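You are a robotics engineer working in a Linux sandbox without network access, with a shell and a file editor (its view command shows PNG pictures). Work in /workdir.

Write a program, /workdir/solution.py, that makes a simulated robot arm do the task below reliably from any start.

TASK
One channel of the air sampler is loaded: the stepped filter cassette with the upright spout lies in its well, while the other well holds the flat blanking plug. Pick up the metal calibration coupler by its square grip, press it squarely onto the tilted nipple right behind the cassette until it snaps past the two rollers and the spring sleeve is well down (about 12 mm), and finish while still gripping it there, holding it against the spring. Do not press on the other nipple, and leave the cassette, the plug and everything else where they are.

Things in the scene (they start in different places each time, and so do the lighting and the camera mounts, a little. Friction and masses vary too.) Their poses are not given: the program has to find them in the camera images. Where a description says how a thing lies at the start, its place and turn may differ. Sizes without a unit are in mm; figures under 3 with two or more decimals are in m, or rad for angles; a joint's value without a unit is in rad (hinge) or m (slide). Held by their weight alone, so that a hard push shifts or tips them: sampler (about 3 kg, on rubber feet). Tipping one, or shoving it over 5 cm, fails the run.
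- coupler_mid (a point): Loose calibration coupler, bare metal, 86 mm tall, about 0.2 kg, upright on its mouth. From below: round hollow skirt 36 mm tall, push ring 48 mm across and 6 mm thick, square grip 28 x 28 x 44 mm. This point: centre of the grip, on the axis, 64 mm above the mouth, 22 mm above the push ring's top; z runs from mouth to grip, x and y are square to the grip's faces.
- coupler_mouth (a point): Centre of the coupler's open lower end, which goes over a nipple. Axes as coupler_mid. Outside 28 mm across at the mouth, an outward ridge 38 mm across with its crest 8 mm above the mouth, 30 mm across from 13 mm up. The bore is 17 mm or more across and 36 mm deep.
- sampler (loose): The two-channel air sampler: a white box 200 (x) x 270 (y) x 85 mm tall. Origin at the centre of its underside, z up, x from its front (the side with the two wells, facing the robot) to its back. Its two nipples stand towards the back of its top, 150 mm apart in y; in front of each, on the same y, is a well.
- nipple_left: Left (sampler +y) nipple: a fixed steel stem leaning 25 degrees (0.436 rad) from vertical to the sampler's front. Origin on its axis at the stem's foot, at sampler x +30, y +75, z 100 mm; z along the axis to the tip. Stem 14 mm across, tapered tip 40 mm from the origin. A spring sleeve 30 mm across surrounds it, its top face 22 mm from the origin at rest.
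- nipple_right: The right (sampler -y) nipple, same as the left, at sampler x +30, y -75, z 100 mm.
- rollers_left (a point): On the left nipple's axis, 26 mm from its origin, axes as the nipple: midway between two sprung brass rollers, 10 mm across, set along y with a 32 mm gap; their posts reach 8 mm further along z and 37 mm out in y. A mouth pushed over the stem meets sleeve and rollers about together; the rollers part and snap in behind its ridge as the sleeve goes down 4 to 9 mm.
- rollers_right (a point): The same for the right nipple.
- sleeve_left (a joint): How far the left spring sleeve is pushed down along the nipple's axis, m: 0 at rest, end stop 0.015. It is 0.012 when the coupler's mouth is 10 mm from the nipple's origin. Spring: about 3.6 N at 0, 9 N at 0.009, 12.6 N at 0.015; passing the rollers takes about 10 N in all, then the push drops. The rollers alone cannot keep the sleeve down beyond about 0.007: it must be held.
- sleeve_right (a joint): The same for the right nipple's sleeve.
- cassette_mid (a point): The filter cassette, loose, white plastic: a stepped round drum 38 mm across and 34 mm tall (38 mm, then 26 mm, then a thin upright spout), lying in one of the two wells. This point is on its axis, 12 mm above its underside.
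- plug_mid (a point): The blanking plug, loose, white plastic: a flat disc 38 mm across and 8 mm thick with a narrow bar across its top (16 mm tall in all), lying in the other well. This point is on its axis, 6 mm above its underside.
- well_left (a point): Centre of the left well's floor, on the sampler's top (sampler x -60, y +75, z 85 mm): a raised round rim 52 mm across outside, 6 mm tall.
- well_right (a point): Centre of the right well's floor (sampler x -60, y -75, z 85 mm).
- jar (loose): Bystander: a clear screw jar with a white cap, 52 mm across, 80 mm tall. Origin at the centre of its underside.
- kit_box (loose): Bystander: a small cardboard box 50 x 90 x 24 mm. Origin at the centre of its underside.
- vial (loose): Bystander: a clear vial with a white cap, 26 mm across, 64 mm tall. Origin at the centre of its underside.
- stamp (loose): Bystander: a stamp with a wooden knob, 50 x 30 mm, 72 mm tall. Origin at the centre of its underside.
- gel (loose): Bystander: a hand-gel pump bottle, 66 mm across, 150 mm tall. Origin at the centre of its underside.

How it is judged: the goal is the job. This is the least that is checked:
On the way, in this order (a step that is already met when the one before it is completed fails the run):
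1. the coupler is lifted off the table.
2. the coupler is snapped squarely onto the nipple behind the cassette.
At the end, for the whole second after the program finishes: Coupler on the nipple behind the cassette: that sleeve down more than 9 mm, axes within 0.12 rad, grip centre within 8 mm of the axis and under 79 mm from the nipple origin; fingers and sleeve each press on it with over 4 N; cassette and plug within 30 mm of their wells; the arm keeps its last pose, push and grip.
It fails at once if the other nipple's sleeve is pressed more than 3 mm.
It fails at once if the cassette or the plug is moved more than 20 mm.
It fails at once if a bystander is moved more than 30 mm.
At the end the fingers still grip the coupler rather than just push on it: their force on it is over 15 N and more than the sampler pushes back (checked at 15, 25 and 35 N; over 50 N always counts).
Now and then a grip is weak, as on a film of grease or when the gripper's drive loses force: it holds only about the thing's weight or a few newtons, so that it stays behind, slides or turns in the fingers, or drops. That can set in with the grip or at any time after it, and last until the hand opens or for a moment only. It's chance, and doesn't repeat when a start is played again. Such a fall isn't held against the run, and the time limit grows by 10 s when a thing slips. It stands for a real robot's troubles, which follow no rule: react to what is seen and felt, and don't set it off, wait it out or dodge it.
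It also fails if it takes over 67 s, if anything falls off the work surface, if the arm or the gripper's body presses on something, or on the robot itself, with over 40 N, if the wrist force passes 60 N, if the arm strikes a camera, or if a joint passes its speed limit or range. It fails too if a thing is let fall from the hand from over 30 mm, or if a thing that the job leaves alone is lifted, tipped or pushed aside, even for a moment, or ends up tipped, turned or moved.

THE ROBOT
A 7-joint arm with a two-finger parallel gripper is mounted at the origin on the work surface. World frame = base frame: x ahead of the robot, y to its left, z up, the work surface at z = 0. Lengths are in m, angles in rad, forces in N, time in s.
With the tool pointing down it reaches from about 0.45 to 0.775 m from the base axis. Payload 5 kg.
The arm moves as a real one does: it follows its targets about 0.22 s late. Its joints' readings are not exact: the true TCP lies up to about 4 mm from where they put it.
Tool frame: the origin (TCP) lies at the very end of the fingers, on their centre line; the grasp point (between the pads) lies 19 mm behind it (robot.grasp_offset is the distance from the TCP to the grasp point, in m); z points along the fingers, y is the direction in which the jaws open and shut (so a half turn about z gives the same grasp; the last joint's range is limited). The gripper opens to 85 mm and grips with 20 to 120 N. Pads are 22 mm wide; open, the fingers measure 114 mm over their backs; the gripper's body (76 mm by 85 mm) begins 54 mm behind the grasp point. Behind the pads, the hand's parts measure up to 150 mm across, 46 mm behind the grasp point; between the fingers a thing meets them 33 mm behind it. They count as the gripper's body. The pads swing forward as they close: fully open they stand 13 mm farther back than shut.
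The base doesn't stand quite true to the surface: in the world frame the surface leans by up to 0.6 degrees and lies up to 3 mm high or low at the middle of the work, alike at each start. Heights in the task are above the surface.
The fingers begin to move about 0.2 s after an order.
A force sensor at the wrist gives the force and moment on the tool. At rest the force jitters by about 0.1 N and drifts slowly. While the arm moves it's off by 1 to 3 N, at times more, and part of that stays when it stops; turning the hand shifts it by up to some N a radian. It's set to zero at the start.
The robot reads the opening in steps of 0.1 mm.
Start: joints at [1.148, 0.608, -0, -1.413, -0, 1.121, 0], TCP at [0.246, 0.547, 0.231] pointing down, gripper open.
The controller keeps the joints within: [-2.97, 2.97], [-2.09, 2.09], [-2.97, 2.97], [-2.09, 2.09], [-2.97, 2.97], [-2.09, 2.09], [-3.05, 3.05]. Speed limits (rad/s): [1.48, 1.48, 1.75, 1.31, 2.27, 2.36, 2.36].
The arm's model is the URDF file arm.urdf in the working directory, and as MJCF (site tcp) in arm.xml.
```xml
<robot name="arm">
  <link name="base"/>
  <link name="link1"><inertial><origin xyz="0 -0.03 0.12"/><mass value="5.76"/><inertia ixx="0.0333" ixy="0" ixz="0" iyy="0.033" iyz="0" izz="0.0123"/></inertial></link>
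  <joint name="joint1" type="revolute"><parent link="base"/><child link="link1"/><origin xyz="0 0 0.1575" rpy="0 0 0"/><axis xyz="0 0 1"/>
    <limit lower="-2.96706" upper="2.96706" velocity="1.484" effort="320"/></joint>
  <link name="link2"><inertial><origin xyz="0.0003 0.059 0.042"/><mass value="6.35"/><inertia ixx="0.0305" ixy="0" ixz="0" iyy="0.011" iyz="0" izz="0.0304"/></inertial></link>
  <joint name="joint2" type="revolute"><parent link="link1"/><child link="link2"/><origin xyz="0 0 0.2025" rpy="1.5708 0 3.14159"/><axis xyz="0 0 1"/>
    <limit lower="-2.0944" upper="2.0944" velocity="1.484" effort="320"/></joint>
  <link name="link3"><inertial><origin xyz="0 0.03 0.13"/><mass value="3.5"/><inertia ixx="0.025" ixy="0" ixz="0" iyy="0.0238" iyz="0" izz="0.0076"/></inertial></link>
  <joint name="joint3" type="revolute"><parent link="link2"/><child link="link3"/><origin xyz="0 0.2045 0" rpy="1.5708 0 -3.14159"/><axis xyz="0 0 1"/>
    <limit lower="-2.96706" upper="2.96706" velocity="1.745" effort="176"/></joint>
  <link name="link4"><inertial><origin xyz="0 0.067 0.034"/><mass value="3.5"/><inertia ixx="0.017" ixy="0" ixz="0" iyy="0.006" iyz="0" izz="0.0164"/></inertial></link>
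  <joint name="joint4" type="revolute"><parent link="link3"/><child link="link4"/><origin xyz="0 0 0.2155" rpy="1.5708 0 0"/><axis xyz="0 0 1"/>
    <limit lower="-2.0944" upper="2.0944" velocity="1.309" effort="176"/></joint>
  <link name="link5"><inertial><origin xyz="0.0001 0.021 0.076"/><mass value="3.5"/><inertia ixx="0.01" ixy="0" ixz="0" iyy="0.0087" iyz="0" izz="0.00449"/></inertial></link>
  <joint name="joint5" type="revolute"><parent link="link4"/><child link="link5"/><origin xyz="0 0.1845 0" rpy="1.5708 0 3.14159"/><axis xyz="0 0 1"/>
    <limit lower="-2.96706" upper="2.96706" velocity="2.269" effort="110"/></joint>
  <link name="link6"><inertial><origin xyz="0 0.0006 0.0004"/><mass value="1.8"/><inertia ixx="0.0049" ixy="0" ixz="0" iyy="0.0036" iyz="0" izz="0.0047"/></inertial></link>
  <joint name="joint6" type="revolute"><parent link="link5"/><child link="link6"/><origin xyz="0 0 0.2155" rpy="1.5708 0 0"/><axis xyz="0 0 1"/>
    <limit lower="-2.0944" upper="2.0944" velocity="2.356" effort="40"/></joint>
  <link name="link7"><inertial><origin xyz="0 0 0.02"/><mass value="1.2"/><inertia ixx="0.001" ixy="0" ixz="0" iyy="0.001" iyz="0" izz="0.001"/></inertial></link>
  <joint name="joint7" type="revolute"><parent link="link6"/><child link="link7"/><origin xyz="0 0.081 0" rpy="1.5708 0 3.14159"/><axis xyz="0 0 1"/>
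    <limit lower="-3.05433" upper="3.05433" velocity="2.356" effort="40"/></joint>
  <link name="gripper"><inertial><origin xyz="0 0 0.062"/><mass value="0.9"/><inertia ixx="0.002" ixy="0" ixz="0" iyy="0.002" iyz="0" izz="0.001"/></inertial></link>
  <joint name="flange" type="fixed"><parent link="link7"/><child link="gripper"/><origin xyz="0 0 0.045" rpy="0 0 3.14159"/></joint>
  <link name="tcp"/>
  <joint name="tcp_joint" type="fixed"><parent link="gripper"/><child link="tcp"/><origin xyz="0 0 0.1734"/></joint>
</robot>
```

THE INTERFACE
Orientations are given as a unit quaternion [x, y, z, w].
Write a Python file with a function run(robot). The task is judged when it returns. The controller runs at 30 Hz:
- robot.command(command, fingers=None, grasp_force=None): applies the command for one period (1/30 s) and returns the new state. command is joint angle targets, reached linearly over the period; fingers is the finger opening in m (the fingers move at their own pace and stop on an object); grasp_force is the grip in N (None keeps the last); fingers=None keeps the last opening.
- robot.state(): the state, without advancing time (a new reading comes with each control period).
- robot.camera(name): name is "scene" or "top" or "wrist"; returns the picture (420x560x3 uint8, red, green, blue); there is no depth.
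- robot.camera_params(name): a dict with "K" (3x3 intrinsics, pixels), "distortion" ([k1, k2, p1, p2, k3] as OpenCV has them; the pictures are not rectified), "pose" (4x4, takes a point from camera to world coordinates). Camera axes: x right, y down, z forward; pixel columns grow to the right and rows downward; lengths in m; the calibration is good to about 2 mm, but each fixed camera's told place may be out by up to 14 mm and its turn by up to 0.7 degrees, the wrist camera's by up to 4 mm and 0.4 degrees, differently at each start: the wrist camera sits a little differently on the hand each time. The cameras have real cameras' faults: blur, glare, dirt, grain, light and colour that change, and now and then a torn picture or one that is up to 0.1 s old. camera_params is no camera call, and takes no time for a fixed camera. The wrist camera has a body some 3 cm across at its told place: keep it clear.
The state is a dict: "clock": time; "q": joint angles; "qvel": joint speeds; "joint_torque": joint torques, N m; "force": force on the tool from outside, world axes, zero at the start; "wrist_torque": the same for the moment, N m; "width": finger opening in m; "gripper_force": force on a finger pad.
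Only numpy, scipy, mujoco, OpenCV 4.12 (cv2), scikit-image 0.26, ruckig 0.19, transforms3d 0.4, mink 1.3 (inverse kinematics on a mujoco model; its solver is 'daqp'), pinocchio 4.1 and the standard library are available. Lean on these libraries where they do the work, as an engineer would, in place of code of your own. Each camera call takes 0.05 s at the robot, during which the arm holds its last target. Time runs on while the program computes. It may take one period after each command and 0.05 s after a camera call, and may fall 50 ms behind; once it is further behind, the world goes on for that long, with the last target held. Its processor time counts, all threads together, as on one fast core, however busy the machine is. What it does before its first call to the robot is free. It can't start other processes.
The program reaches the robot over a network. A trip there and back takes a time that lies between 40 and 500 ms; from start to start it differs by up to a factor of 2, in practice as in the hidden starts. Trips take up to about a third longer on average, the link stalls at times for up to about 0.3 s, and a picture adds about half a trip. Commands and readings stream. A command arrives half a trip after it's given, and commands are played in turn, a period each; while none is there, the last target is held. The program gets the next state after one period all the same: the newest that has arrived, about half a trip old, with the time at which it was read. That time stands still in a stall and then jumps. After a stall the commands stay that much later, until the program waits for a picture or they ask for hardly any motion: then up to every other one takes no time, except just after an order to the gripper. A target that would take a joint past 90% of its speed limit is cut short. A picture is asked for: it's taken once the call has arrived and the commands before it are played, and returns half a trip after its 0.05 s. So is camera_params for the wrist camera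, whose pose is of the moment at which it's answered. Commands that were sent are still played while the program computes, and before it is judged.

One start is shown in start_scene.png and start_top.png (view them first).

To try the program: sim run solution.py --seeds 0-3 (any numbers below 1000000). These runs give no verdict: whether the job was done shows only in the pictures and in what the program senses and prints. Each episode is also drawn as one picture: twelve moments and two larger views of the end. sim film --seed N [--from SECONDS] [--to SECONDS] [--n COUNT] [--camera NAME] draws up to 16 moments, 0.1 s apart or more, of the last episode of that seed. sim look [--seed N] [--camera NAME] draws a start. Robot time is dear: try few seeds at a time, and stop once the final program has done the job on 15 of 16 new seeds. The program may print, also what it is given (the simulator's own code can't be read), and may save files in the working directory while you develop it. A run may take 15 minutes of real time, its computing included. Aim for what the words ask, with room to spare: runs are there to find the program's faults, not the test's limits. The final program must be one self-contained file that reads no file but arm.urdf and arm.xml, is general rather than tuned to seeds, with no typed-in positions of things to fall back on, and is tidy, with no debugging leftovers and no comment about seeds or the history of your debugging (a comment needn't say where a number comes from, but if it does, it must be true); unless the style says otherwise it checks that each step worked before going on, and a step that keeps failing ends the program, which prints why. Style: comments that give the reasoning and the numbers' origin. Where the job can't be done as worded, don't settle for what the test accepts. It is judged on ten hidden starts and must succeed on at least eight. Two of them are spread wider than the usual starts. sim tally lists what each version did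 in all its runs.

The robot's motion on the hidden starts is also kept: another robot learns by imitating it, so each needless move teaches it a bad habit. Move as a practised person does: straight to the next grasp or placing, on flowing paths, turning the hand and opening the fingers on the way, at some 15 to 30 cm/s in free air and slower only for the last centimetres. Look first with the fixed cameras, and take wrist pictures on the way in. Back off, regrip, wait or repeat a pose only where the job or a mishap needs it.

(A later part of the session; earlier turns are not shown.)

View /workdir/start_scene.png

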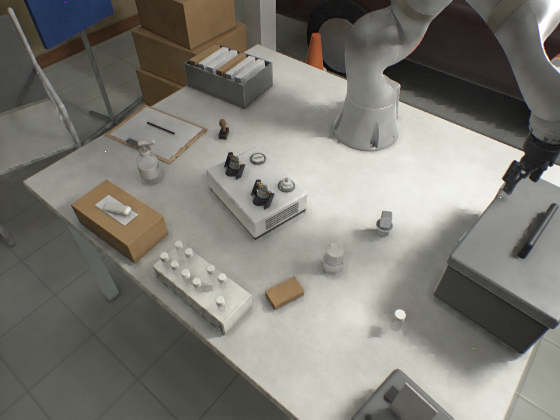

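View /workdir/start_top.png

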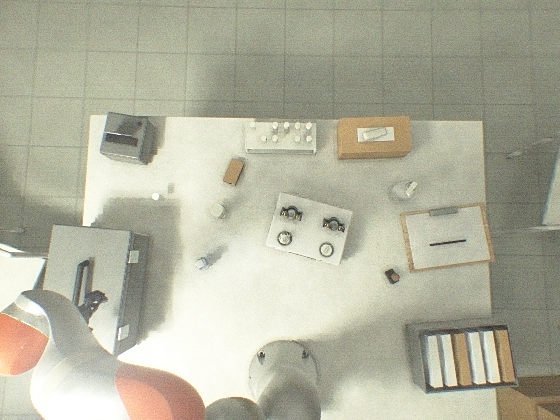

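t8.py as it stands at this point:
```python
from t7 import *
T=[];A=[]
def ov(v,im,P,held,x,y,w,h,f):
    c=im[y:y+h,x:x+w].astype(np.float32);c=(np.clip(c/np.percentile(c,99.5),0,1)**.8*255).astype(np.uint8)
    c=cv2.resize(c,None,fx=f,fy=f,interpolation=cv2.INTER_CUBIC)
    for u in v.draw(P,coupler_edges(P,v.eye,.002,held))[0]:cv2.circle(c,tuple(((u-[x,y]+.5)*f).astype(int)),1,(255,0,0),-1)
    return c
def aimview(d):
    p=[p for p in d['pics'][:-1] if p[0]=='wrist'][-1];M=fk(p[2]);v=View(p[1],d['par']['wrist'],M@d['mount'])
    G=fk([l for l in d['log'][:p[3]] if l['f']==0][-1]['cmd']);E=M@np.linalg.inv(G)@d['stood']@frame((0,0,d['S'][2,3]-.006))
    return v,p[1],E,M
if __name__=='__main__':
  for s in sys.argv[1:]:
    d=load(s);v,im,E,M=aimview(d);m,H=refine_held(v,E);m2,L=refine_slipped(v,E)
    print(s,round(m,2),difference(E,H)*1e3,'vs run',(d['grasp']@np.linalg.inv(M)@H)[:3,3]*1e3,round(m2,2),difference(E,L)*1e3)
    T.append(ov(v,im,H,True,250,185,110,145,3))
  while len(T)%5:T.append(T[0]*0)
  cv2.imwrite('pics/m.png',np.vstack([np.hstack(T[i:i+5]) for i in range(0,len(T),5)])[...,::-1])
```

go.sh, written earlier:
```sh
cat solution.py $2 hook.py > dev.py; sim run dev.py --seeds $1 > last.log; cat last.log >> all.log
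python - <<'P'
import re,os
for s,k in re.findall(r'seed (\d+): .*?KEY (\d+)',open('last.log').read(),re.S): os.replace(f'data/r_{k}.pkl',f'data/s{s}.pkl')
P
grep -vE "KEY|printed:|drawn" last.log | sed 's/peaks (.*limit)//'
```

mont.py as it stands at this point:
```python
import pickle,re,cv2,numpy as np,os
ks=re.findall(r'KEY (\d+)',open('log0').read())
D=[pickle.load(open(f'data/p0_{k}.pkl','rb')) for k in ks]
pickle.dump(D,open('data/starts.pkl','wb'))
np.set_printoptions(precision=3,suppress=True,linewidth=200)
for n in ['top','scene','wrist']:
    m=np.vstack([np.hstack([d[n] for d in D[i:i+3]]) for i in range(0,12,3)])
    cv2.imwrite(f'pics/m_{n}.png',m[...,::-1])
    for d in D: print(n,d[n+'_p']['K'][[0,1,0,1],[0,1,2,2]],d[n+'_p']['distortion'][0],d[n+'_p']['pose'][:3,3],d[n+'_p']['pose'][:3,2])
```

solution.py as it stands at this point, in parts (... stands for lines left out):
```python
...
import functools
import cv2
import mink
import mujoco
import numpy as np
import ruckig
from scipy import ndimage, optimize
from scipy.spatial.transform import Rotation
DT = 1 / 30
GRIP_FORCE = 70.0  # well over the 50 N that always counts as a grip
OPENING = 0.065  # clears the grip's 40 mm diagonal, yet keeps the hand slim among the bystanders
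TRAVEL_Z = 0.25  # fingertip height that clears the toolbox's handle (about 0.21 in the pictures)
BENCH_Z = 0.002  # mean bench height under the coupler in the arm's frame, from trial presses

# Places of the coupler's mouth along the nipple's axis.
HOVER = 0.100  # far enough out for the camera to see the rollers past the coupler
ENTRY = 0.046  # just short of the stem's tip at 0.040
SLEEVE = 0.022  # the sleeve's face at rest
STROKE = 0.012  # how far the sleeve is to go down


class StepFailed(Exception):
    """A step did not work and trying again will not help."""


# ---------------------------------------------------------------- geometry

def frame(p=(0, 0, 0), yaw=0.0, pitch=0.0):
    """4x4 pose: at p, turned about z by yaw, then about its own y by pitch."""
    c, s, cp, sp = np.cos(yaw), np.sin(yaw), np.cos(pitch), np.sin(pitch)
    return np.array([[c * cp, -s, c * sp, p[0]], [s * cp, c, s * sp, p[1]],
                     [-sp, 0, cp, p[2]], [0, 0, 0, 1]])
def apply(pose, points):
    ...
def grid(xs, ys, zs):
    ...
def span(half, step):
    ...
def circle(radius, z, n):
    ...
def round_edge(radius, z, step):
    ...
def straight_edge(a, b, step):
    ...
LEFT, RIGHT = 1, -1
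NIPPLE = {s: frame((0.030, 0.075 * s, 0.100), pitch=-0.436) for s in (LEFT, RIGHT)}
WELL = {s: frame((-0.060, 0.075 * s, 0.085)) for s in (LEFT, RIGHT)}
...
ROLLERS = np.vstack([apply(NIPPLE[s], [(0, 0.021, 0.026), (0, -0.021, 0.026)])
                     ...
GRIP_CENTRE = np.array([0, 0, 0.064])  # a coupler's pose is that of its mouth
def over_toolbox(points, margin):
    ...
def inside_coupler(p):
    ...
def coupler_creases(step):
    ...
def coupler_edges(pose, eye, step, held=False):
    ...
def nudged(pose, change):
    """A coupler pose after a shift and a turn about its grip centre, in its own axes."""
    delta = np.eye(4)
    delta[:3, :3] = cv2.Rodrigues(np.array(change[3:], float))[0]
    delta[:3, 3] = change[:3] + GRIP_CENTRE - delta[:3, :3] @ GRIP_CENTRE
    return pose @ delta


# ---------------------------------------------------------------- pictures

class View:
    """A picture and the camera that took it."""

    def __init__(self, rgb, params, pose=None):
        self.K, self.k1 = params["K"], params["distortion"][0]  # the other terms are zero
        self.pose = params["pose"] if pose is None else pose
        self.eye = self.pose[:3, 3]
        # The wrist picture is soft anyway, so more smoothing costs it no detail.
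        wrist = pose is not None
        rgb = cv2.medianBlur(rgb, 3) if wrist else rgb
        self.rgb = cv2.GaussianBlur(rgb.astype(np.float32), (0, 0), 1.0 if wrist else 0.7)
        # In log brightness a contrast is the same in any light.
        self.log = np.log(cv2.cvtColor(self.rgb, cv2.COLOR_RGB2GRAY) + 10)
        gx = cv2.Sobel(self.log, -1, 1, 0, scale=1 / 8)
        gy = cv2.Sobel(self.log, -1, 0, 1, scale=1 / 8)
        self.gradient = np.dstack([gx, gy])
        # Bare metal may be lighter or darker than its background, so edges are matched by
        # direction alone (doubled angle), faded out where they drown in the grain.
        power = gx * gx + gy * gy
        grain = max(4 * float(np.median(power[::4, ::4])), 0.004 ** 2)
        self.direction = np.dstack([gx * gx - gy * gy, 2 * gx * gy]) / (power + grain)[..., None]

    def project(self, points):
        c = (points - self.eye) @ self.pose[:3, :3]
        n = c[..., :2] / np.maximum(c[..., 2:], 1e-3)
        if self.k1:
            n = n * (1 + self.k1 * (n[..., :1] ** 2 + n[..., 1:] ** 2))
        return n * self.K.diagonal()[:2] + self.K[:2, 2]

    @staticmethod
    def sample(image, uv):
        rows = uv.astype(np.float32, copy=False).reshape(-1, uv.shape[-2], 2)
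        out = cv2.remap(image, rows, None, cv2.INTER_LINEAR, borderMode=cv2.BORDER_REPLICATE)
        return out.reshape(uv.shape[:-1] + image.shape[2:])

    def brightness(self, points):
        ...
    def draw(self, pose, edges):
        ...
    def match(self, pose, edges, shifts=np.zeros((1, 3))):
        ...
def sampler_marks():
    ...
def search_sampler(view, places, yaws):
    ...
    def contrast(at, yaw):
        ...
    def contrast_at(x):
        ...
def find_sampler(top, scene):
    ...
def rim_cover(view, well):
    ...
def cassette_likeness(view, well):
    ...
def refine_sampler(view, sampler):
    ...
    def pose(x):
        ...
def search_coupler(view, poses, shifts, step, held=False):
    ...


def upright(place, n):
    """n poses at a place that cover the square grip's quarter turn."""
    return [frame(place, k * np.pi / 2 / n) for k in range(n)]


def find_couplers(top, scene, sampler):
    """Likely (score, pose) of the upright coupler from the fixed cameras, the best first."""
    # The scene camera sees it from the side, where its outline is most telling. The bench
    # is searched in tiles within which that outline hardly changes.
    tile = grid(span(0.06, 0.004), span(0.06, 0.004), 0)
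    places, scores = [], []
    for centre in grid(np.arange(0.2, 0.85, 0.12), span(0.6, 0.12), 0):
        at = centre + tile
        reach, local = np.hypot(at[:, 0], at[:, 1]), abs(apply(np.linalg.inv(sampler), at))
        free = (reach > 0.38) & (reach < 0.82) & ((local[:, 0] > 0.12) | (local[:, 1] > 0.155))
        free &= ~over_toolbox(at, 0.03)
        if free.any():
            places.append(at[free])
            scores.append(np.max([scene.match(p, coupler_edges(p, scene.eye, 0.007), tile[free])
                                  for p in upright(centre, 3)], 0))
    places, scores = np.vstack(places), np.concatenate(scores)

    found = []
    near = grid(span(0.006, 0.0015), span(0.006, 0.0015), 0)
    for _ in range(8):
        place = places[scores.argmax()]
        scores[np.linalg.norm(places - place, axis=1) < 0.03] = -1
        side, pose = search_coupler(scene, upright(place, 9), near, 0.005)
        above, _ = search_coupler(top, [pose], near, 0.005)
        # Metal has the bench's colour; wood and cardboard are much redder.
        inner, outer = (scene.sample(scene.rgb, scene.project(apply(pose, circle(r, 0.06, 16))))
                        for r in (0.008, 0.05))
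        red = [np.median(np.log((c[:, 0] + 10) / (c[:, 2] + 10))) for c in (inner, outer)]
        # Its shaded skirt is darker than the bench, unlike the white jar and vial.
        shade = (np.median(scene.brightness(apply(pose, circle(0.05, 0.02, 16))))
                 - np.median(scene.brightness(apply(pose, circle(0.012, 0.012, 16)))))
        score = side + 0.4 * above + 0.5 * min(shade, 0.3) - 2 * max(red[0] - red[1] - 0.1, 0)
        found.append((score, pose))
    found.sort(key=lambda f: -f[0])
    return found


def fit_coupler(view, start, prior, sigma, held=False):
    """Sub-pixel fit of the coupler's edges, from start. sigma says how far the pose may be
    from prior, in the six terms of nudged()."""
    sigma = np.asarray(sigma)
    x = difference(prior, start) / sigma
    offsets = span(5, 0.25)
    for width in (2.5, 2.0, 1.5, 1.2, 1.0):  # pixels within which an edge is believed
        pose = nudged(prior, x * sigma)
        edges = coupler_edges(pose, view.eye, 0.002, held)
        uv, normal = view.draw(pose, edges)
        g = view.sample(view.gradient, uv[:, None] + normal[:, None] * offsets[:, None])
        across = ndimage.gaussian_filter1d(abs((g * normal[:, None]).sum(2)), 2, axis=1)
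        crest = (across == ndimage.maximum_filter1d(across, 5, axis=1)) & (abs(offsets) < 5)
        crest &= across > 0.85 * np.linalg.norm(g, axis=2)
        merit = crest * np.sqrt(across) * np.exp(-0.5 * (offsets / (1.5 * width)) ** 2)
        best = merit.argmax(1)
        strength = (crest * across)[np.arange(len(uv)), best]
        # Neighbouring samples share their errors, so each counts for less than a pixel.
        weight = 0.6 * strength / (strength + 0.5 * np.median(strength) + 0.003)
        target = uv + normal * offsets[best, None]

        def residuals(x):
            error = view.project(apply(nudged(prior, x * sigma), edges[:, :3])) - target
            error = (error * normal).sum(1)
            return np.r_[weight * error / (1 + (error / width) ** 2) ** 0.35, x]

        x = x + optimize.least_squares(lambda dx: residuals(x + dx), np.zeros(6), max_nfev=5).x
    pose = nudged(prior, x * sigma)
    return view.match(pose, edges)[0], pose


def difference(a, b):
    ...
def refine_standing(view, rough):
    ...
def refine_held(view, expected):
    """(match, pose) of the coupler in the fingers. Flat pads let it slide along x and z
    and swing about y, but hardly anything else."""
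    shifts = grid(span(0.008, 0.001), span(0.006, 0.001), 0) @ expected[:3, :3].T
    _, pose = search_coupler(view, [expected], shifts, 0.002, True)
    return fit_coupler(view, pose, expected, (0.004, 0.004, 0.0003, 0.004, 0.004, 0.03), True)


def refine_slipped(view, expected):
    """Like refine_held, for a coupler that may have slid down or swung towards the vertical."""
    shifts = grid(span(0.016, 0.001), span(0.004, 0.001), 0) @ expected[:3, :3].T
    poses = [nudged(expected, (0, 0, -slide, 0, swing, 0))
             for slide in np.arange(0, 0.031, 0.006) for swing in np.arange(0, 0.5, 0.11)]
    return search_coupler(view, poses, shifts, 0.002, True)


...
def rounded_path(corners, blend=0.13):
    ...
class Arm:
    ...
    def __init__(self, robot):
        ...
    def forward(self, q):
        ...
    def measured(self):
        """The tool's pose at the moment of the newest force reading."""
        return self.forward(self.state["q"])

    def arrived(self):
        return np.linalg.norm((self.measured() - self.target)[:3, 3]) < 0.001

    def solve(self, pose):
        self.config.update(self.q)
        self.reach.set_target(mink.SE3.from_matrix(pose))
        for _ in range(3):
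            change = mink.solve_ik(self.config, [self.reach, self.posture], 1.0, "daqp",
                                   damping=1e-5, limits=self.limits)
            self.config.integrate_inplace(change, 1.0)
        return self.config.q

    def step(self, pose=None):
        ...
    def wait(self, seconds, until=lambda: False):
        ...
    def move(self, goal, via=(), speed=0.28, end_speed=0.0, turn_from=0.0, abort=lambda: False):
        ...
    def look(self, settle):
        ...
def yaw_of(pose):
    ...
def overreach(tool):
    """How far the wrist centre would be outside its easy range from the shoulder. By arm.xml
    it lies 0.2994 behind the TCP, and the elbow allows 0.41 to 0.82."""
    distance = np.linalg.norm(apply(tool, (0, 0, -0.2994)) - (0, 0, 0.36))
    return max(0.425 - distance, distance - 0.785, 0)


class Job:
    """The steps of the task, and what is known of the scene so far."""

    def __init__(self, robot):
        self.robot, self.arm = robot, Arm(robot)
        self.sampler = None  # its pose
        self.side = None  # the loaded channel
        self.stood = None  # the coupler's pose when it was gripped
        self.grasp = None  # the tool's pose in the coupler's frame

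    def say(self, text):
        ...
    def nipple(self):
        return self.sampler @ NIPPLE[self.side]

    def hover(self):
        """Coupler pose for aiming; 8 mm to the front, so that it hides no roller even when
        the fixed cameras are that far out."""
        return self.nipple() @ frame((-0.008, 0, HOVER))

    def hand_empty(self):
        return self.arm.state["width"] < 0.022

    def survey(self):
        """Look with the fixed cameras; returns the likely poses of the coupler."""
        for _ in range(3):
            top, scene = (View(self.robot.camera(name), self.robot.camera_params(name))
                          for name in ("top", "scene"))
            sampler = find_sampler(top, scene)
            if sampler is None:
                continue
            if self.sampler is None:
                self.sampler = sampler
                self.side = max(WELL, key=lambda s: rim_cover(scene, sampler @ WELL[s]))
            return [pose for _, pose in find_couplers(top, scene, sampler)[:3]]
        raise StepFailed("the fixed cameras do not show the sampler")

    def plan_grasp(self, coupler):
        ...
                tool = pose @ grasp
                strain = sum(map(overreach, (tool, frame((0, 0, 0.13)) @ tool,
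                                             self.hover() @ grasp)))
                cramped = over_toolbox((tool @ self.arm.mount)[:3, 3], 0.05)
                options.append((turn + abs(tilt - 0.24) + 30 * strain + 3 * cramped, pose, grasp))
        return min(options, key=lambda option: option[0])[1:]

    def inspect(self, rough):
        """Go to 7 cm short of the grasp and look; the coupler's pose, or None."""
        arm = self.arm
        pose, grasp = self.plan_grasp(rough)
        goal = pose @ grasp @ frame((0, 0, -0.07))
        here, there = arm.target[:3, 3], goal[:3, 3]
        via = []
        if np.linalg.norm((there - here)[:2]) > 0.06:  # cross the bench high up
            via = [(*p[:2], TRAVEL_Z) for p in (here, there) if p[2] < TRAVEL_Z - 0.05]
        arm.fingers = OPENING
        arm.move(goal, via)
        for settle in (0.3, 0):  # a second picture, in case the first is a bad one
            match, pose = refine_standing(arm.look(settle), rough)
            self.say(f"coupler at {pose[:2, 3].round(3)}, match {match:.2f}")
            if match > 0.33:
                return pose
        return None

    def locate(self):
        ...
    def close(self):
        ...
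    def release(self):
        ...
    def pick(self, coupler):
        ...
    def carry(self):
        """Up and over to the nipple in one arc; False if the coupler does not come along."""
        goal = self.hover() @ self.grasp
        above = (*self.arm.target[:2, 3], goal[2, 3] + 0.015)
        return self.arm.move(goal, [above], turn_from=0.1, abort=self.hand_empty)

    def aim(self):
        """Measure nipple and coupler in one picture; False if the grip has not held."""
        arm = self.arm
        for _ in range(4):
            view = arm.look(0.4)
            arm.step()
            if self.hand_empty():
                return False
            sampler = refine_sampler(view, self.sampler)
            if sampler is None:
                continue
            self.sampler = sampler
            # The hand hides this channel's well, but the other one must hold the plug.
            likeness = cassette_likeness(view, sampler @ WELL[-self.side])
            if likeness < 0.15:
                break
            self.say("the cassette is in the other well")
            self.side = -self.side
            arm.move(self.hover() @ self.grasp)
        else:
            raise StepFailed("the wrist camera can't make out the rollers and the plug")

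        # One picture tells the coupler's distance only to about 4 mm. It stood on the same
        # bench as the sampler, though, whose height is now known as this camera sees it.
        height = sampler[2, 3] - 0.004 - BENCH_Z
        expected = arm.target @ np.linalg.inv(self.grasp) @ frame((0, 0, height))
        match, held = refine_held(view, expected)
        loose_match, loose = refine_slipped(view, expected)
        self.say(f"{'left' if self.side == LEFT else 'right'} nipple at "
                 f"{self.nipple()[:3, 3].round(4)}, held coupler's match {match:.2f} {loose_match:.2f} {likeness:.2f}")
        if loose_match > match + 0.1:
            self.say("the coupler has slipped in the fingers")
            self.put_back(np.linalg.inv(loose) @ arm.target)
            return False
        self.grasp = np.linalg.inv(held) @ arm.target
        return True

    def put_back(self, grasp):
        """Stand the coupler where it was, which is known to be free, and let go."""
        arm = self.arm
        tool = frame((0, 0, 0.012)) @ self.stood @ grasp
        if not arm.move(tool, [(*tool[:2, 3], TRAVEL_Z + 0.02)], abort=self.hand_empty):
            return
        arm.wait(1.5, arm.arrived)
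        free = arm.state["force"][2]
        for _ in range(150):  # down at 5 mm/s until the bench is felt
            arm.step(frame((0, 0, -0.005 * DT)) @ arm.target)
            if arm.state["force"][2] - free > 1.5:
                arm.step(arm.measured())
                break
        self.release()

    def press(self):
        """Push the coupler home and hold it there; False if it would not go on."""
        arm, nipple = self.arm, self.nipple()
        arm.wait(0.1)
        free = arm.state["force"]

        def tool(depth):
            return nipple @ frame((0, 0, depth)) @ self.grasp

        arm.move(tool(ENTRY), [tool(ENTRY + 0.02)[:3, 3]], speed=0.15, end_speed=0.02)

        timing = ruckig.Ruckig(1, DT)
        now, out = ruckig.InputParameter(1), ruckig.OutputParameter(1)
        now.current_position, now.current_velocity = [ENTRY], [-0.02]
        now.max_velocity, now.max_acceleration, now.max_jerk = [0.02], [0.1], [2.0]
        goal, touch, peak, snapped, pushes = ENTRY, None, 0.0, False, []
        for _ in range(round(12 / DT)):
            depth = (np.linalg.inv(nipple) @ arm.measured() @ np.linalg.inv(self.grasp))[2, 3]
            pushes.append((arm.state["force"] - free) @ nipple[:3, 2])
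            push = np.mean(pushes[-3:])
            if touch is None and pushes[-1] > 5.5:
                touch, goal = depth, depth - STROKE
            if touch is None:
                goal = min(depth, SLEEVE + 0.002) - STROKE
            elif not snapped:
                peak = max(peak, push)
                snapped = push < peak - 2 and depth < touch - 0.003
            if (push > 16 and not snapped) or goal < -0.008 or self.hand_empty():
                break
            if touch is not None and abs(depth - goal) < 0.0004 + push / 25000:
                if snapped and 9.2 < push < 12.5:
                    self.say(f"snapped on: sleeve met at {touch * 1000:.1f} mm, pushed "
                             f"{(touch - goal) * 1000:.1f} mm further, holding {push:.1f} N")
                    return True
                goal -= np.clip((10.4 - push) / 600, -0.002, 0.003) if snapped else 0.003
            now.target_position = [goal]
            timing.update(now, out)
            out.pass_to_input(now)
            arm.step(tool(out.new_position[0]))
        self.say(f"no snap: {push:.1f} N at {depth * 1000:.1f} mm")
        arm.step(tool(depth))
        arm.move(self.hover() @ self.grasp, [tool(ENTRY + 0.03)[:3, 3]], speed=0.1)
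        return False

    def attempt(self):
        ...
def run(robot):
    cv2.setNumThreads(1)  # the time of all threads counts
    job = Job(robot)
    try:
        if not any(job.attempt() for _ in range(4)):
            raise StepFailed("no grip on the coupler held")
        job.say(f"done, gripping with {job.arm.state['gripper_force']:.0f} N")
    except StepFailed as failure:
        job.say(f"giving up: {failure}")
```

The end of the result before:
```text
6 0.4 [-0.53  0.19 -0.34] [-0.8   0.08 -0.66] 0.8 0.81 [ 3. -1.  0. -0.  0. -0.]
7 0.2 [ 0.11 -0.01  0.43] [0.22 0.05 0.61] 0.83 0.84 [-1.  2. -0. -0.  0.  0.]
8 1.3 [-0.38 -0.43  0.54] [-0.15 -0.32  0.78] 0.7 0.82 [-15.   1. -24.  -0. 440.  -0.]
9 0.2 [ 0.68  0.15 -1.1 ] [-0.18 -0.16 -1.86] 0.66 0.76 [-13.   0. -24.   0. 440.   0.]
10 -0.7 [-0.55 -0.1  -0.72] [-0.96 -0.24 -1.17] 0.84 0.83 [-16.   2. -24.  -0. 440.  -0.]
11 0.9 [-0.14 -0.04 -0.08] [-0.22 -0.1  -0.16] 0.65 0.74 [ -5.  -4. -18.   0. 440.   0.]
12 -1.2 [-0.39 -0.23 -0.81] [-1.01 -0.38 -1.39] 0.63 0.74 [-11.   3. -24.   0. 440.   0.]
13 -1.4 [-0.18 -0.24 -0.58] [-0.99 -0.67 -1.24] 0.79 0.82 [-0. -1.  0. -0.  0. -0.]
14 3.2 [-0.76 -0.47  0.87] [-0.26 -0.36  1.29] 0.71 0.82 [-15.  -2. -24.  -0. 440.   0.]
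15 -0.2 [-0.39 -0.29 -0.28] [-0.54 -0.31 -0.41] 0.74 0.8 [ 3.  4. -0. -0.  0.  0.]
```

```bash
cd /workdir; python - <<'E'
s=open('solution.py').read()
def rep(a,b):
    global s
    assert s.count(a)==1,(a,s.count(a));s=s.replace(a,b)
rep("(0.004, 0.004, 0.0003, 0.004, 0.004, 0.03)","(0.004, 0.004, 0.0015, 0.004, 0.004, 0.03)")
rep('''    """(match, pose) of the coupler in the fingers. Flat pads let it slide along x and z
    and swing about y, but hardly anything else."""''','''    """(match, pose) of the coupler in the fingers. It was gripped standing, so its axis is
    known; its place is as uncertain as the camera's mount (4 mm)."""''')
rep('''    """Like refine_held, for a coupler that may have slid down or swung towards the vertical."""
    shifts = grid(span(0.016, 0.001)''','''    """Rough pose of a coupler that has slid down in the fingers or swung towards the vertical."""
    shifts = grid(span(0.012, 0.001)''')
rep("return search_coupler(view, poses, shifts, 0.002, True)","return search_coupler(view, poses, shifts, 0.002)[1]")
i=s.index("        # One picture tells the coupler's distance");j=s.index("    def put_back")
s=s[:i]+'''        # One picture says little about the coupler's distance. It stood on the same bench as
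        # the sampler, though, whose height is now known as this camera sees it. The bench
        # comes out 4 mm lower under the coupler (from the depths felt in trial presses).
        height = sampler[2, 3] - 0.004 - BENCH_Z
        expected = arm.target @ np.linalg.inv(self.grasp) @ frame((0, 0, height))
        match, held = refine_held(view, expected)
        if match < HELD_MATCH:  # make sure that it is not just a bad picture
            view = arm.look(0)
            match, held = refine_held(view, expected)
        self.say(f"{'left' if self.side == LEFT else 'right'} nipple at "
                 f"{self.nipple()[:3, 3].round(3)}, held coupler's match {match:.2f}")
        if match < HELD_MATCH:
            self.say("the coupler has slipped in the fingers")
            self.put_back(np.linalg.inv(refine_slipped(view, expected)) @ arm.target)
            return None
        return np.linalg.inv(held) @ arm.target

'''+s[j:]
rep('''"""Measure nipple and coupler in one picture; False if the grip has not held."""''','''"""Measure nipple and coupler in one picture. Returns the grasp as it really is, or
        None if the grip has not held."""''')
rep('''            if self.hand_empty():
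                return False
''','''            if self.hand_empty():
                return None
''')
rep("# the tool's pose in the coupler's frame","# the tool's planned pose in the coupler's frame")
rep('''STROKE = 0.012  # how far the sleeve is to go down
''','''STROKE = 0.012  # how far the sleeve is to go down
SPRING_RATE = 600.0  # from 3.6 N at rest to 12.6 N at 15 mm
HOLD_FORCE = 10.5  # the spring's 10.8 N at STROKE, less what friction was seen to carry

# Least edge matches that pass for the coupler in a wrist picture.
STANDING_MATCH = 0.36
HELD_MATCH = 0.45
''')
i=s.index("    def press(self)");j=s.index("def run(")
s=s[:i]+'''    def press(self, grasp):
        """Push the coupler home and hold it there; False if it would not go on."""
        arm = self.arm
        press = Press(arm, self.nipple(), grasp)
        arm.move(press.tool(ENTRY), [press.tool(ENTRY + 0.02)[:3, 3]],
                 speed=0.15, end_speed=Press.SPEED)
        if not press.push(ENTRY, Press.SPEED):
            self.say(f"no snap: {press.force:.1f} N at {press.depth * 1000:.1f} mm")
            arm.step(press.tool(press.depth))  # drop the lead over the arm at once
            arm.move(self.hover() @ self.grasp, [press.tool(ENTRY + 0.03)[:3, 3]], speed=0.1)
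            return False

        for regrips_left in (2, 1, 0):
            self.say(f"snapped on: sleeve met at {press.touch * 1000:.1f} mm, hand pushed "
                     f"{(press.touch - press.depth) * 1000:.1f} mm further, holding "
                     f"{press.force:.1f} N with a grip of {arm.state['gripper_force']:.0f} N")
            if arm.state["gripper_force"] > 50:
                return True
            if not regrips_left:
                break
            # The grip has gone soft. With the sleeve eased to 6 mm, the rollers hold the
            # coupler while the fingers take it anew.
            eased = press.goal + 0.006
            arm.move(press.tool(eased), speed=Press.SPEED)
            self.release()
            if not (self.close() and press.push(eased, 0)):
                break
        raise StepFailed("no firm grip on the seated coupler")

    def attempt(self):
        """The whole job with one grasp; False if that grasp did not hold."""
        if not self.pick(self.locate()):
            return False
        if self.carry():
            for _ in range(3):
                grasp = self.aim()
                if grasp is None:
                    break
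                if self.press(grasp):
                    return True
            else:
                raise StepFailed("the coupler will not snap onto the nipple")
        self.say("the grip did not hold")
        return False


'''+s[j:]
rep('''job.say(f"done, gripping with {job.arm.state['gripper_force']:.0f} N")''','job.say("done")')
rep('''    def hand_empty(self):
        return self.arm.state["width"] < 0.022

''','')
s=s.replace("abort=self.hand_empty)\n\n    def aim","abort=self.arm.empty)\n\n    def aim").replace("self.hand_empty","arm.empty")
rep('''    def solve(self''','''    def empty(self):
        """The fingers have shut well past the 28 mm grip."""
        return self.state["width"] < 0.022

    def solve(self''')
rep('''class Job:''','''class Press:
    """The push along the nipple's axis, steered by the wrist force.

    As measured: the force rises through 5.5 N where the mouth meets the sleeve, peaks at
    8 N, drops to 3 N as the rollers snap in 7 mm later, and then follows the spring.
    Readings trail the commands by about half a second, so each goal is reckoned from
    where the arm was at that reading, never from where it has been sent since."""

    SPEED = 0.02  # slow enough for the first touch to be known before the stroke is over

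    def __init__(self, arm, nipple, grasp):
        self.arm, self.nipple, self.grasp = arm, nipple, grasp
        self.free = arm.state["force"]  # at rest, turned as it will be for the push
        self.readings = []
        self.aside = np.zeros(2)  # how far the hand has yielded across the axis
        self.depth = self.goal = ENTRY
        self.force = self.peak = 0.0
        self.touch = None  # the depth at which the sleeve was met
        self.snapped = False

    def tool(self, depth):
        return self.nipple @ frame((*self.aside, depth)) @ self.grasp

    def feel(self):
        arm = self.arm
        mouth = (np.linalg.inv(self.nipple) @ arm.measured() @ np.linalg.inv(self.grasp))[:3, 3]
        self.readings.append((arm.state["force"] - self.free) @ self.nipple[:3, :3])
        force = np.mean(self.readings[-3:], 0)
        self.depth, self.force = mouth[2], force[2]

        # Yield to side forces over the sensor's 1.5 N of noise, by 1 mm for 3 N.
        excess = force[:2] - force[:2].clip(-1.5, 1.5)
        wanted = (mouth[:2] + excess / 3000 - self.aside).clip(-0.005 * DT, 0.005 * DT)
        self.aside = (self.aside + wanted * (wanted * excess > 0)).clip(-0.005, 0.005)

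        if self.touch is None:
            # Farther out than 7 mm from the expected sleeve, it is the stem's tip rubbing.
            if self.readings[-1][2] > 5.5 and self.depth < SLEEVE + 0.007:
                self.touch = self.depth
                self.goal = self.touch - STROKE
            else:
                self.goal = min(self.depth, SLEEVE + 0.001) - STROKE
        elif not self.snapped:
            self.peak = max(self.peak, self.force)
            self.snapped = self.force < self.peak - 2 and self.depth < self.touch - 0.002

    def push(self, start, speed):
        """Go on from the depth start until the spring's force is held; False if blocked."""
        timing = ruckig.Ruckig(1, DT)
        now, out = ruckig.InputParameter(1), ruckig.OutputParameter(1)
        now.current_position, now.current_velocity = [start], [-speed]
        now.max_velocity, now.max_acceleration, now.max_jerk = [self.SPEED], [0.1], [2.0]
        resting = 0
        for _ in range(round(14 / DT)):
            self.feel()
            # Past -10 mm even a coupler that slid up to its push ring would be home.
            if (self.force > 16 and not self.snapped) or self.goal < -0.010 or self.arm.empty():
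                return False
            if self.force > 16:  # the sleeve's end stop, 3 mm past the goal
                self.goal = self.depth + 0.003
            # Under the spring's force the arm stays about 0.2 mm short of its target.
            resting = resting + 1 if abs(self.depth - self.goal) < 0.0007 else 0
            if resting > 4:
                if self.snapped and abs(self.force - HOLD_FORCE - 0.3) < 1.5:
                    return True
                # The coupler has slid in the fingers, or the touch was misjudged.
                lack = (HOLD_FORCE - self.force) / SPRING_RATE if self.snapped else 0.003
                self.goal -= np.clip(lack, -0.002, 0.003)
                resting = 0
            now.target_position = [self.goal]
            timing.update(now, out)
            out.pass_to_input(now)
            self.arm.step(self.tool(out.new_position[0]))
        return False


class Job:''')
rep("if match > 0.33:","if match > STANDING_MATCH:")
open('solution.py','w').write(s)
E
cat > t10.py <<'E'
from t8 import *
d=load(7);print([(round(l['clock'],1),round(l['gripper_force']),round(l['width']*1e3,1)) for l in d['log'][-150::6]])
for s in sys.argv[1:]:
    d=load(s);t,sc=[View(p[1],d['par'][p[0]]) for p in d['pics'][:2]];S=find_sampler(t,sc);C=find_couplers(t,sc,S)
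    p=d['pics'][2];v=View(p[1],d['par']['wrist'],fk(p[2])@d['mount']);o=[]
    for g in grid(span(.18,.06),span(.18,.06),0):
        P=frame(g)@d['stood'];u=v.project(apply(P,[0,0,.05]))
        if np.linalg.norm(g)>.08 and 60<u[0]<500 and 30<u[1]<290:m,Q=refine_standing(v,P);o.append((round(float(m),2),*v.project(apply(Q,[0,0,.05])).astype(int).tolist()))
    print(s,np.array([c for c,_ in C[:3]]),(C[0][1]-d['stood'])[:2,3]*1e3,C[1][1][:2,3],round(refine_standing(v,C[0][1])[0],2),sorted(o)[::-1][:2],'rim',round(d['side']*(rim_cover(sc,S@WELL[1])-rim_cover(sc,S@WELL[-1])),2),(S-d['S'])[:2,3]*1e3)
E
python t10.py 6 7 8 9 10 11 12 13 14 15
```

```text
[(10.5, 69, 27.2), (10.7, 69, 27.2), (10.9, 69, 27.2), (11.1, 69, 27.2), (11.3, 69, 27.2), (11.4, 69, 27.2), (11.7, 69, 27.2), (11.9, 69, 27.2), (12.1, 69, 27.2), (12.3, 69, 27.2), (12.5, 69, 27.2), (12.7, 69, 27.2), (12.9, 70, 27.2), (13.1, 70, 27.2), (13.3, 69, 27.2), (13.5, 71, 27.2), (13.7, 74, 27.2), (13.9, 74, 27.2), (14.1, 74, 27.2), (14.3, 74, 27.2), (14.5, 74, 27.2), (14.7, 74, 27.2), (14.9, 74, 27.2), (15.1, 74, 27.2), (15.3, 74, 27.2)]
6 [0.66 0.42 0.41] [-1.24  0.83] [ 0.37 -0.39] 0.55 [(0.28, 186, 205), (0.26, 176, 229)] rim 0.18 [ 7.09 -0.5 ]
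7 [0.8  0.56 0.55] [-6.79  4.77] [ 0.17 -0.46] 0.55 [(0.4, 150, 106), (0.34, 380, 287)] rim 0.51 [-6.09  2.9 ]
8 [0.72 0.54 0.49] [11.86 -8.6 ] [ 0.19 -0.47] 0.65 [(0.25, 377, 292), (0.25, 243, 274)] rim 0.07 [ 9.56 -7.77]
9 [0.63 0.47 0.45] [3.9  9.46] [ 0.19 -0.45] 0.61 [(0.31, 361, 68), (0.28, 381, 289)] rim 0.14 [ 7.36 11.18]
10 [0.75 0.56 0.56] [5.09 9.41] [ 0.58 -0.3 ] 0.63 [(0.29, 241, 273), (0.26, 367, 283)] rim 0.25 [1.11 7.35]
11 [0.66 0.52 0.44] [-9.71 -1.87] [ 0.58 -0.37] 0.49 [(0.32, 247, 274), (0.31, 357, 58)] rim 0.28 [-4.99 -6.08]
12 [0.67 0.55 0.54] [6.12 6.36] [ 0.67 -0.41] 0.47 [(0.4, 147, 55), (0.34, 150, 62)] rim 0.59 [0.74 7.89]
13 [0.76 0.56 0.52] [10.75 10.7 ] [0.66 0.33] 0.52 [(0.3, 90, 139), (0.28, 381, 276)] rim 0.33 [ 6.35 12.06]
14 [0.79 0.42 0.38] [-2.86  8.  ] [ 0.69 -0.35] 0.64 [(0.28, 253, -11), (0.27, 247, 274)] rim 0.39 [ 7.11 14.93]
15 [0.86 0.61 0.55] [3.96 3.29] [0.62 0.29] 0.49 [(0.3, 376, 287), (0.25, 455, 310)] rim 0.42 [1.22 5.6 ]
```

```bash
cd /workdir; python - <<'E'
s=open('solution.py').read()
def rep(a,b):
    global s
    assert s.count(a)==1,(a,s.count(a));s=s.replace(a,b)
i=s.index("def find_couplers");j=s.index("def fit_coupler")
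s=s[:i]+'''def scan_bench(view, sampler):
    """The eight best (match, pose) of an upright coupler on the bench in front of the arm.
    The search goes by tiles within which the coupler's outline hardly changes."""
    tile = grid(span(0.06, 0.004), span(0.06, 0.004), 0)
    places, scores = [], []
    for centre in grid(np.arange(0.24, 0.85, 0.12), span(0.6, 0.12), 0):
        at = centre + tile
        reach, local = np.hypot(at[:, 0], at[:, 1]), abs(apply(np.linalg.inv(sampler), at))
        free = ((reach > 0.38) & (reach < 0.82) & (at[:, 0] > 0.5 * reach)
                & ((local[:, 0] > 0.12) | (local[:, 1] > 0.155))
                & ~over_toolbox(at, 0.03) & view.shows(at + GRIP_CENTRE))
        if free.any():
            places.append(at[free])
            scores.append(np.max([view.match(p, coupler_edges(p, view.eye, 0.007), tile[free])
                                  for p in upright(centre, 3)], 0))
    places, scores = np.vstack(places), np.concatenate(scores)

    found = []
    near = grid(span(0.006, 0.0015), span(0.006, 0.0015), 0)
    for _ in range(8):
        place = places[scores.argmax()]
        scores[np.linalg.norm(places - place, axis=1) < 0.04] = -1
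        found.append(search_coupler(view, upright(place, 9), near, 0.005))
    return found


def find_coupler(top, scene, sampler):
    """The coupler's likeliest pose from the fixed cameras, and whether it is a clear find."""
    ranked = []
    near = grid(span(0.006, 0.0015), span(0.006, 0.0015), 0)
    # The scene camera sees it from the side, where its outline is most telling.
    for side, pose in scan_bench(scene, sampler):
        above, _ = search_coupler(top, [pose], near, 0.005)
        # Metal has the bench's colour; wood and cardboard are much redder.
        colours = (scene.sample(scene.rgb, scene.project(apply(pose, circle(r, 0.06, 16))))
                   for r in (0.008, 0.05))
        own, around = (np.median(np.log((c[:, 0] + 10) / (c[:, 2] + 10))) for c in colours)
        # Its shaded skirt is darker than the bench, unlike the white jar and vial.
        shade = (np.median(scene.brightness(apply(pose, circle(0.05, 0.02, 16))))
                 - np.median(scene.brightness(apply(pose, circle(0.012, 0.012, 16)))))
        score = side + 0.4 * above + 0.5 * min(shade, 0.3) - 2 * max(own - around - 0.1, 0)
        # It is usually laid out left of the sampler, which settles close calls.
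        ranked.append((score - 0.1 * (pose[1, 3] < sampler[1, 3]), pose))
    (best, pose), (second, _) = sorted(ranked, key=lambda r: -r[0])[:2]
    return pose, best > 0.55 and best > second + 0.05


'''+s[j:]
rep('''    @staticmethod
''','''    def shows(self, points):
        uv = self.project(points)
        return ((uv > 15) & (uv < np.array(self.log.shape[::-1]) - 15)).all(-1)

    @staticmethod
''')
rep("return [pose for _, pose in find_couplers(top, scene, sampler)[:3]]","return find_coupler(top, scene, sampler)")
rep("returns the likely poses of the coupler.","returns what find_coupler does.")
i=s.index("    def inspect");j=s.index("    def close")
s=s[:i]+'''    def approach(self, coupler, distance):
        """Bring the open hand to a distance from its grasp, crossing the bench high up."""
        pose, grasp = self.plan_grasp(coupler)
        goal = pose @ grasp @ frame((0, 0, -distance))
        here, there = self.arm.target[:3, 3], goal[:3, 3]
        via = []
        if np.linalg.norm((there - here)[:2]) > 0.06:
            via = [(*p[:2], TRAVEL_Z) for p in (here, there) if p[2] < TRAVEL_Z - 0.05]
        self.arm.fingers = OPENING
        self.arm.move(goal, via)

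    def inspect(self, rough):
        """Look from 7 cm short of the grasp, where the fingertips still clear the coupler by
        3 cm; returns its pose, or None."""
        self.approach(rough, 0.07)
        for settle in (0.3, 0):  # a second picture, in case the first is a bad one
            match, pose = refine_standing(self.arm.look(settle), rough)
            self.say(f"coupler at {pose[:2, 3].round(3)}, match {match:.2f}")
            if match > STANDING_MATCH:
                return pose
        return None

    def locate(self):
        """The upright coupler's pose, with the hand just above it."""
        rough, clear = self.survey() if self.stood is None else (self.stood, True)
        pose = self.inspect(rough) if clear else None
        if pose is None:
            # In doubt, look over the bench from above the tallest bystander.
            self.approach(rough, 0.18)
            view = self.arm.look(0.3)
            match, rough = max(scan_bench(view, self.sampler), key=lambda found: found[0])
            self.say(f"best match from above {match:.2f}")
            if match > STANDING_MATCH:
                pose = self.inspect(rough)
        if pose is None:
            raise StepFailed("no upright coupler to be seen")
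        return pose

'''+s[j:]
open('solution.py','w').write(s)
E
cat > t11.py <<'E'
from t8 import *
import solution
for i,d in enumerate(pickle.load(open('data/starts.pkl','rb'))):
    t,s=View(d['top'],d['top_p']),View(d['scene'],d['scene_p']);p,c=find_coupler(t,s,find_sampler(t,s));print(i,p[:2,3],c,end=' | ')
E
python t11.py
cat > f1.py <<'E'

# faults: doubtful find, wrong side, grip reads soft until the hand opens again
_fc=find_coupler
def find_coupler(*a):p,c=_fc(*a);return frame((.09,-.03,0))@p,False
_rc=rim_cover
def rim_cover(*a):return -_rc(*a)
_st=Arm.step;_n=[0]
def _step(s,pose=None):
    if s.fingers==0:_n[0]+=1
    _st(s,pose)
    if _n[0]<2:s.state=dict(s.state,gripper_force=min(5,s.state['gripper_force']))
Arm.step=_step
E
cat > f2.py <<'E'

# fault: first grasp is taken higher and at another angle than the program believes
_pk=Job.pick;_n=[0]
def _pick(s,c):
    _n[0]+=1
    if _n[0]>1:return _pk(s,c)
    s.stood,s.grasp=s.plan_grasp(c);t=s.stood@np.linalg.inv(nudged(np.eye(4),(0,0,-.008,0,.3,0)))@s.grasp
    s.arm.move(t,[apply(t,(0,0,-.045))],.15);return s.close()
Job.pick=_pick
E
echo; bash go.sh 0-1 f1.py; bash go.sh 2-3 f2.py;  cp $(grep "seed 2 drawn" last.log | awk '{print $NF}') pics/v.png
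```

View /workdir/pics/v.png

```text
0 [0.44 0.29] True | 1 [0.62 0.25] True | 2 [0.5  0.26] True | 3 [0.6  0.27] True | 4 [0.44 0.32] True | 5 [0.55 0.23] True | 6 [0.55 0.43] True | 7 [0.47 0.36] True | 8 [0.33 0.32] True | 9 [0.56 0.35] True | 10 [0.38 0.33] True | 11 [0.52 0.31] True | 
seed 0: ran (12.92 s, 1.01 s of it while the program computed)
  : {'wrist_N': 1.56, 'joint_speed': 0.67}
      5.1 s  best match from above 0.40
      7.7 s  coupler at [0.701 0.187], match 0.25
      7.7 s  coupler at [0.701 0.187], match 0.25
      7.7 s  giving up: no upright coupler to be seen
    after [0.9 0.6 1.3] 0
seed 1: ran (25.63 s, 1.0 s of it while the program computed)
  : {'wrist_N': 8.71, 'joint_speed': 0.85}
      5.4 s  best match from above 0.57
      7.8 s  coupler at [0.617 0.237], match 0.47
     13.9 s  the cassette is in the other well
     16.2 s  right nipple at [ 0.631 -0.157  0.106], held coupler's match 0.73
     19.9 s  snapped on: sleeve met at 21.8 mm, hand pushed 11.7 mm further, holding 10.5 N with a grip of 5 N
     21.8 s  giving up: no firm grip on the seated coupler
    after [-0.1  0.  -0.2] 0
2 run
seed 2: ran (21.81 s, 0.77 s of it while the program computed)
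  : {'wrist_N': 18.87, 'joint_speed': 0.43}
      4.8 s  coupler at [0.496 0.253], match 0.65
     10.8 s  right nipple at [ 0.597 -0.213  0.107], held coupler's match 0.54
     18.4 s  snapped on: sleeve met at 28.8 mm, hand pushed 10.0 mm further, holding 10.1 N with a grip of 70 N
     18.4 s  done
    after [ 0.2 -0.  -1.1] 70
seed 3: stopped at 16.99 s: the force at the wrist passed 60 N (16.99 s, 0.84 s of it while the program computed)
  : {'wrist_N': 61.59, 'joint_speed': 0.42}
      5.2 s  coupler at [0.594 0.27 ], match 0.49
     13.8 s  right nipple at [ 0.587 -0.276  0.11 ], held coupler's match 0.54
2 run
```

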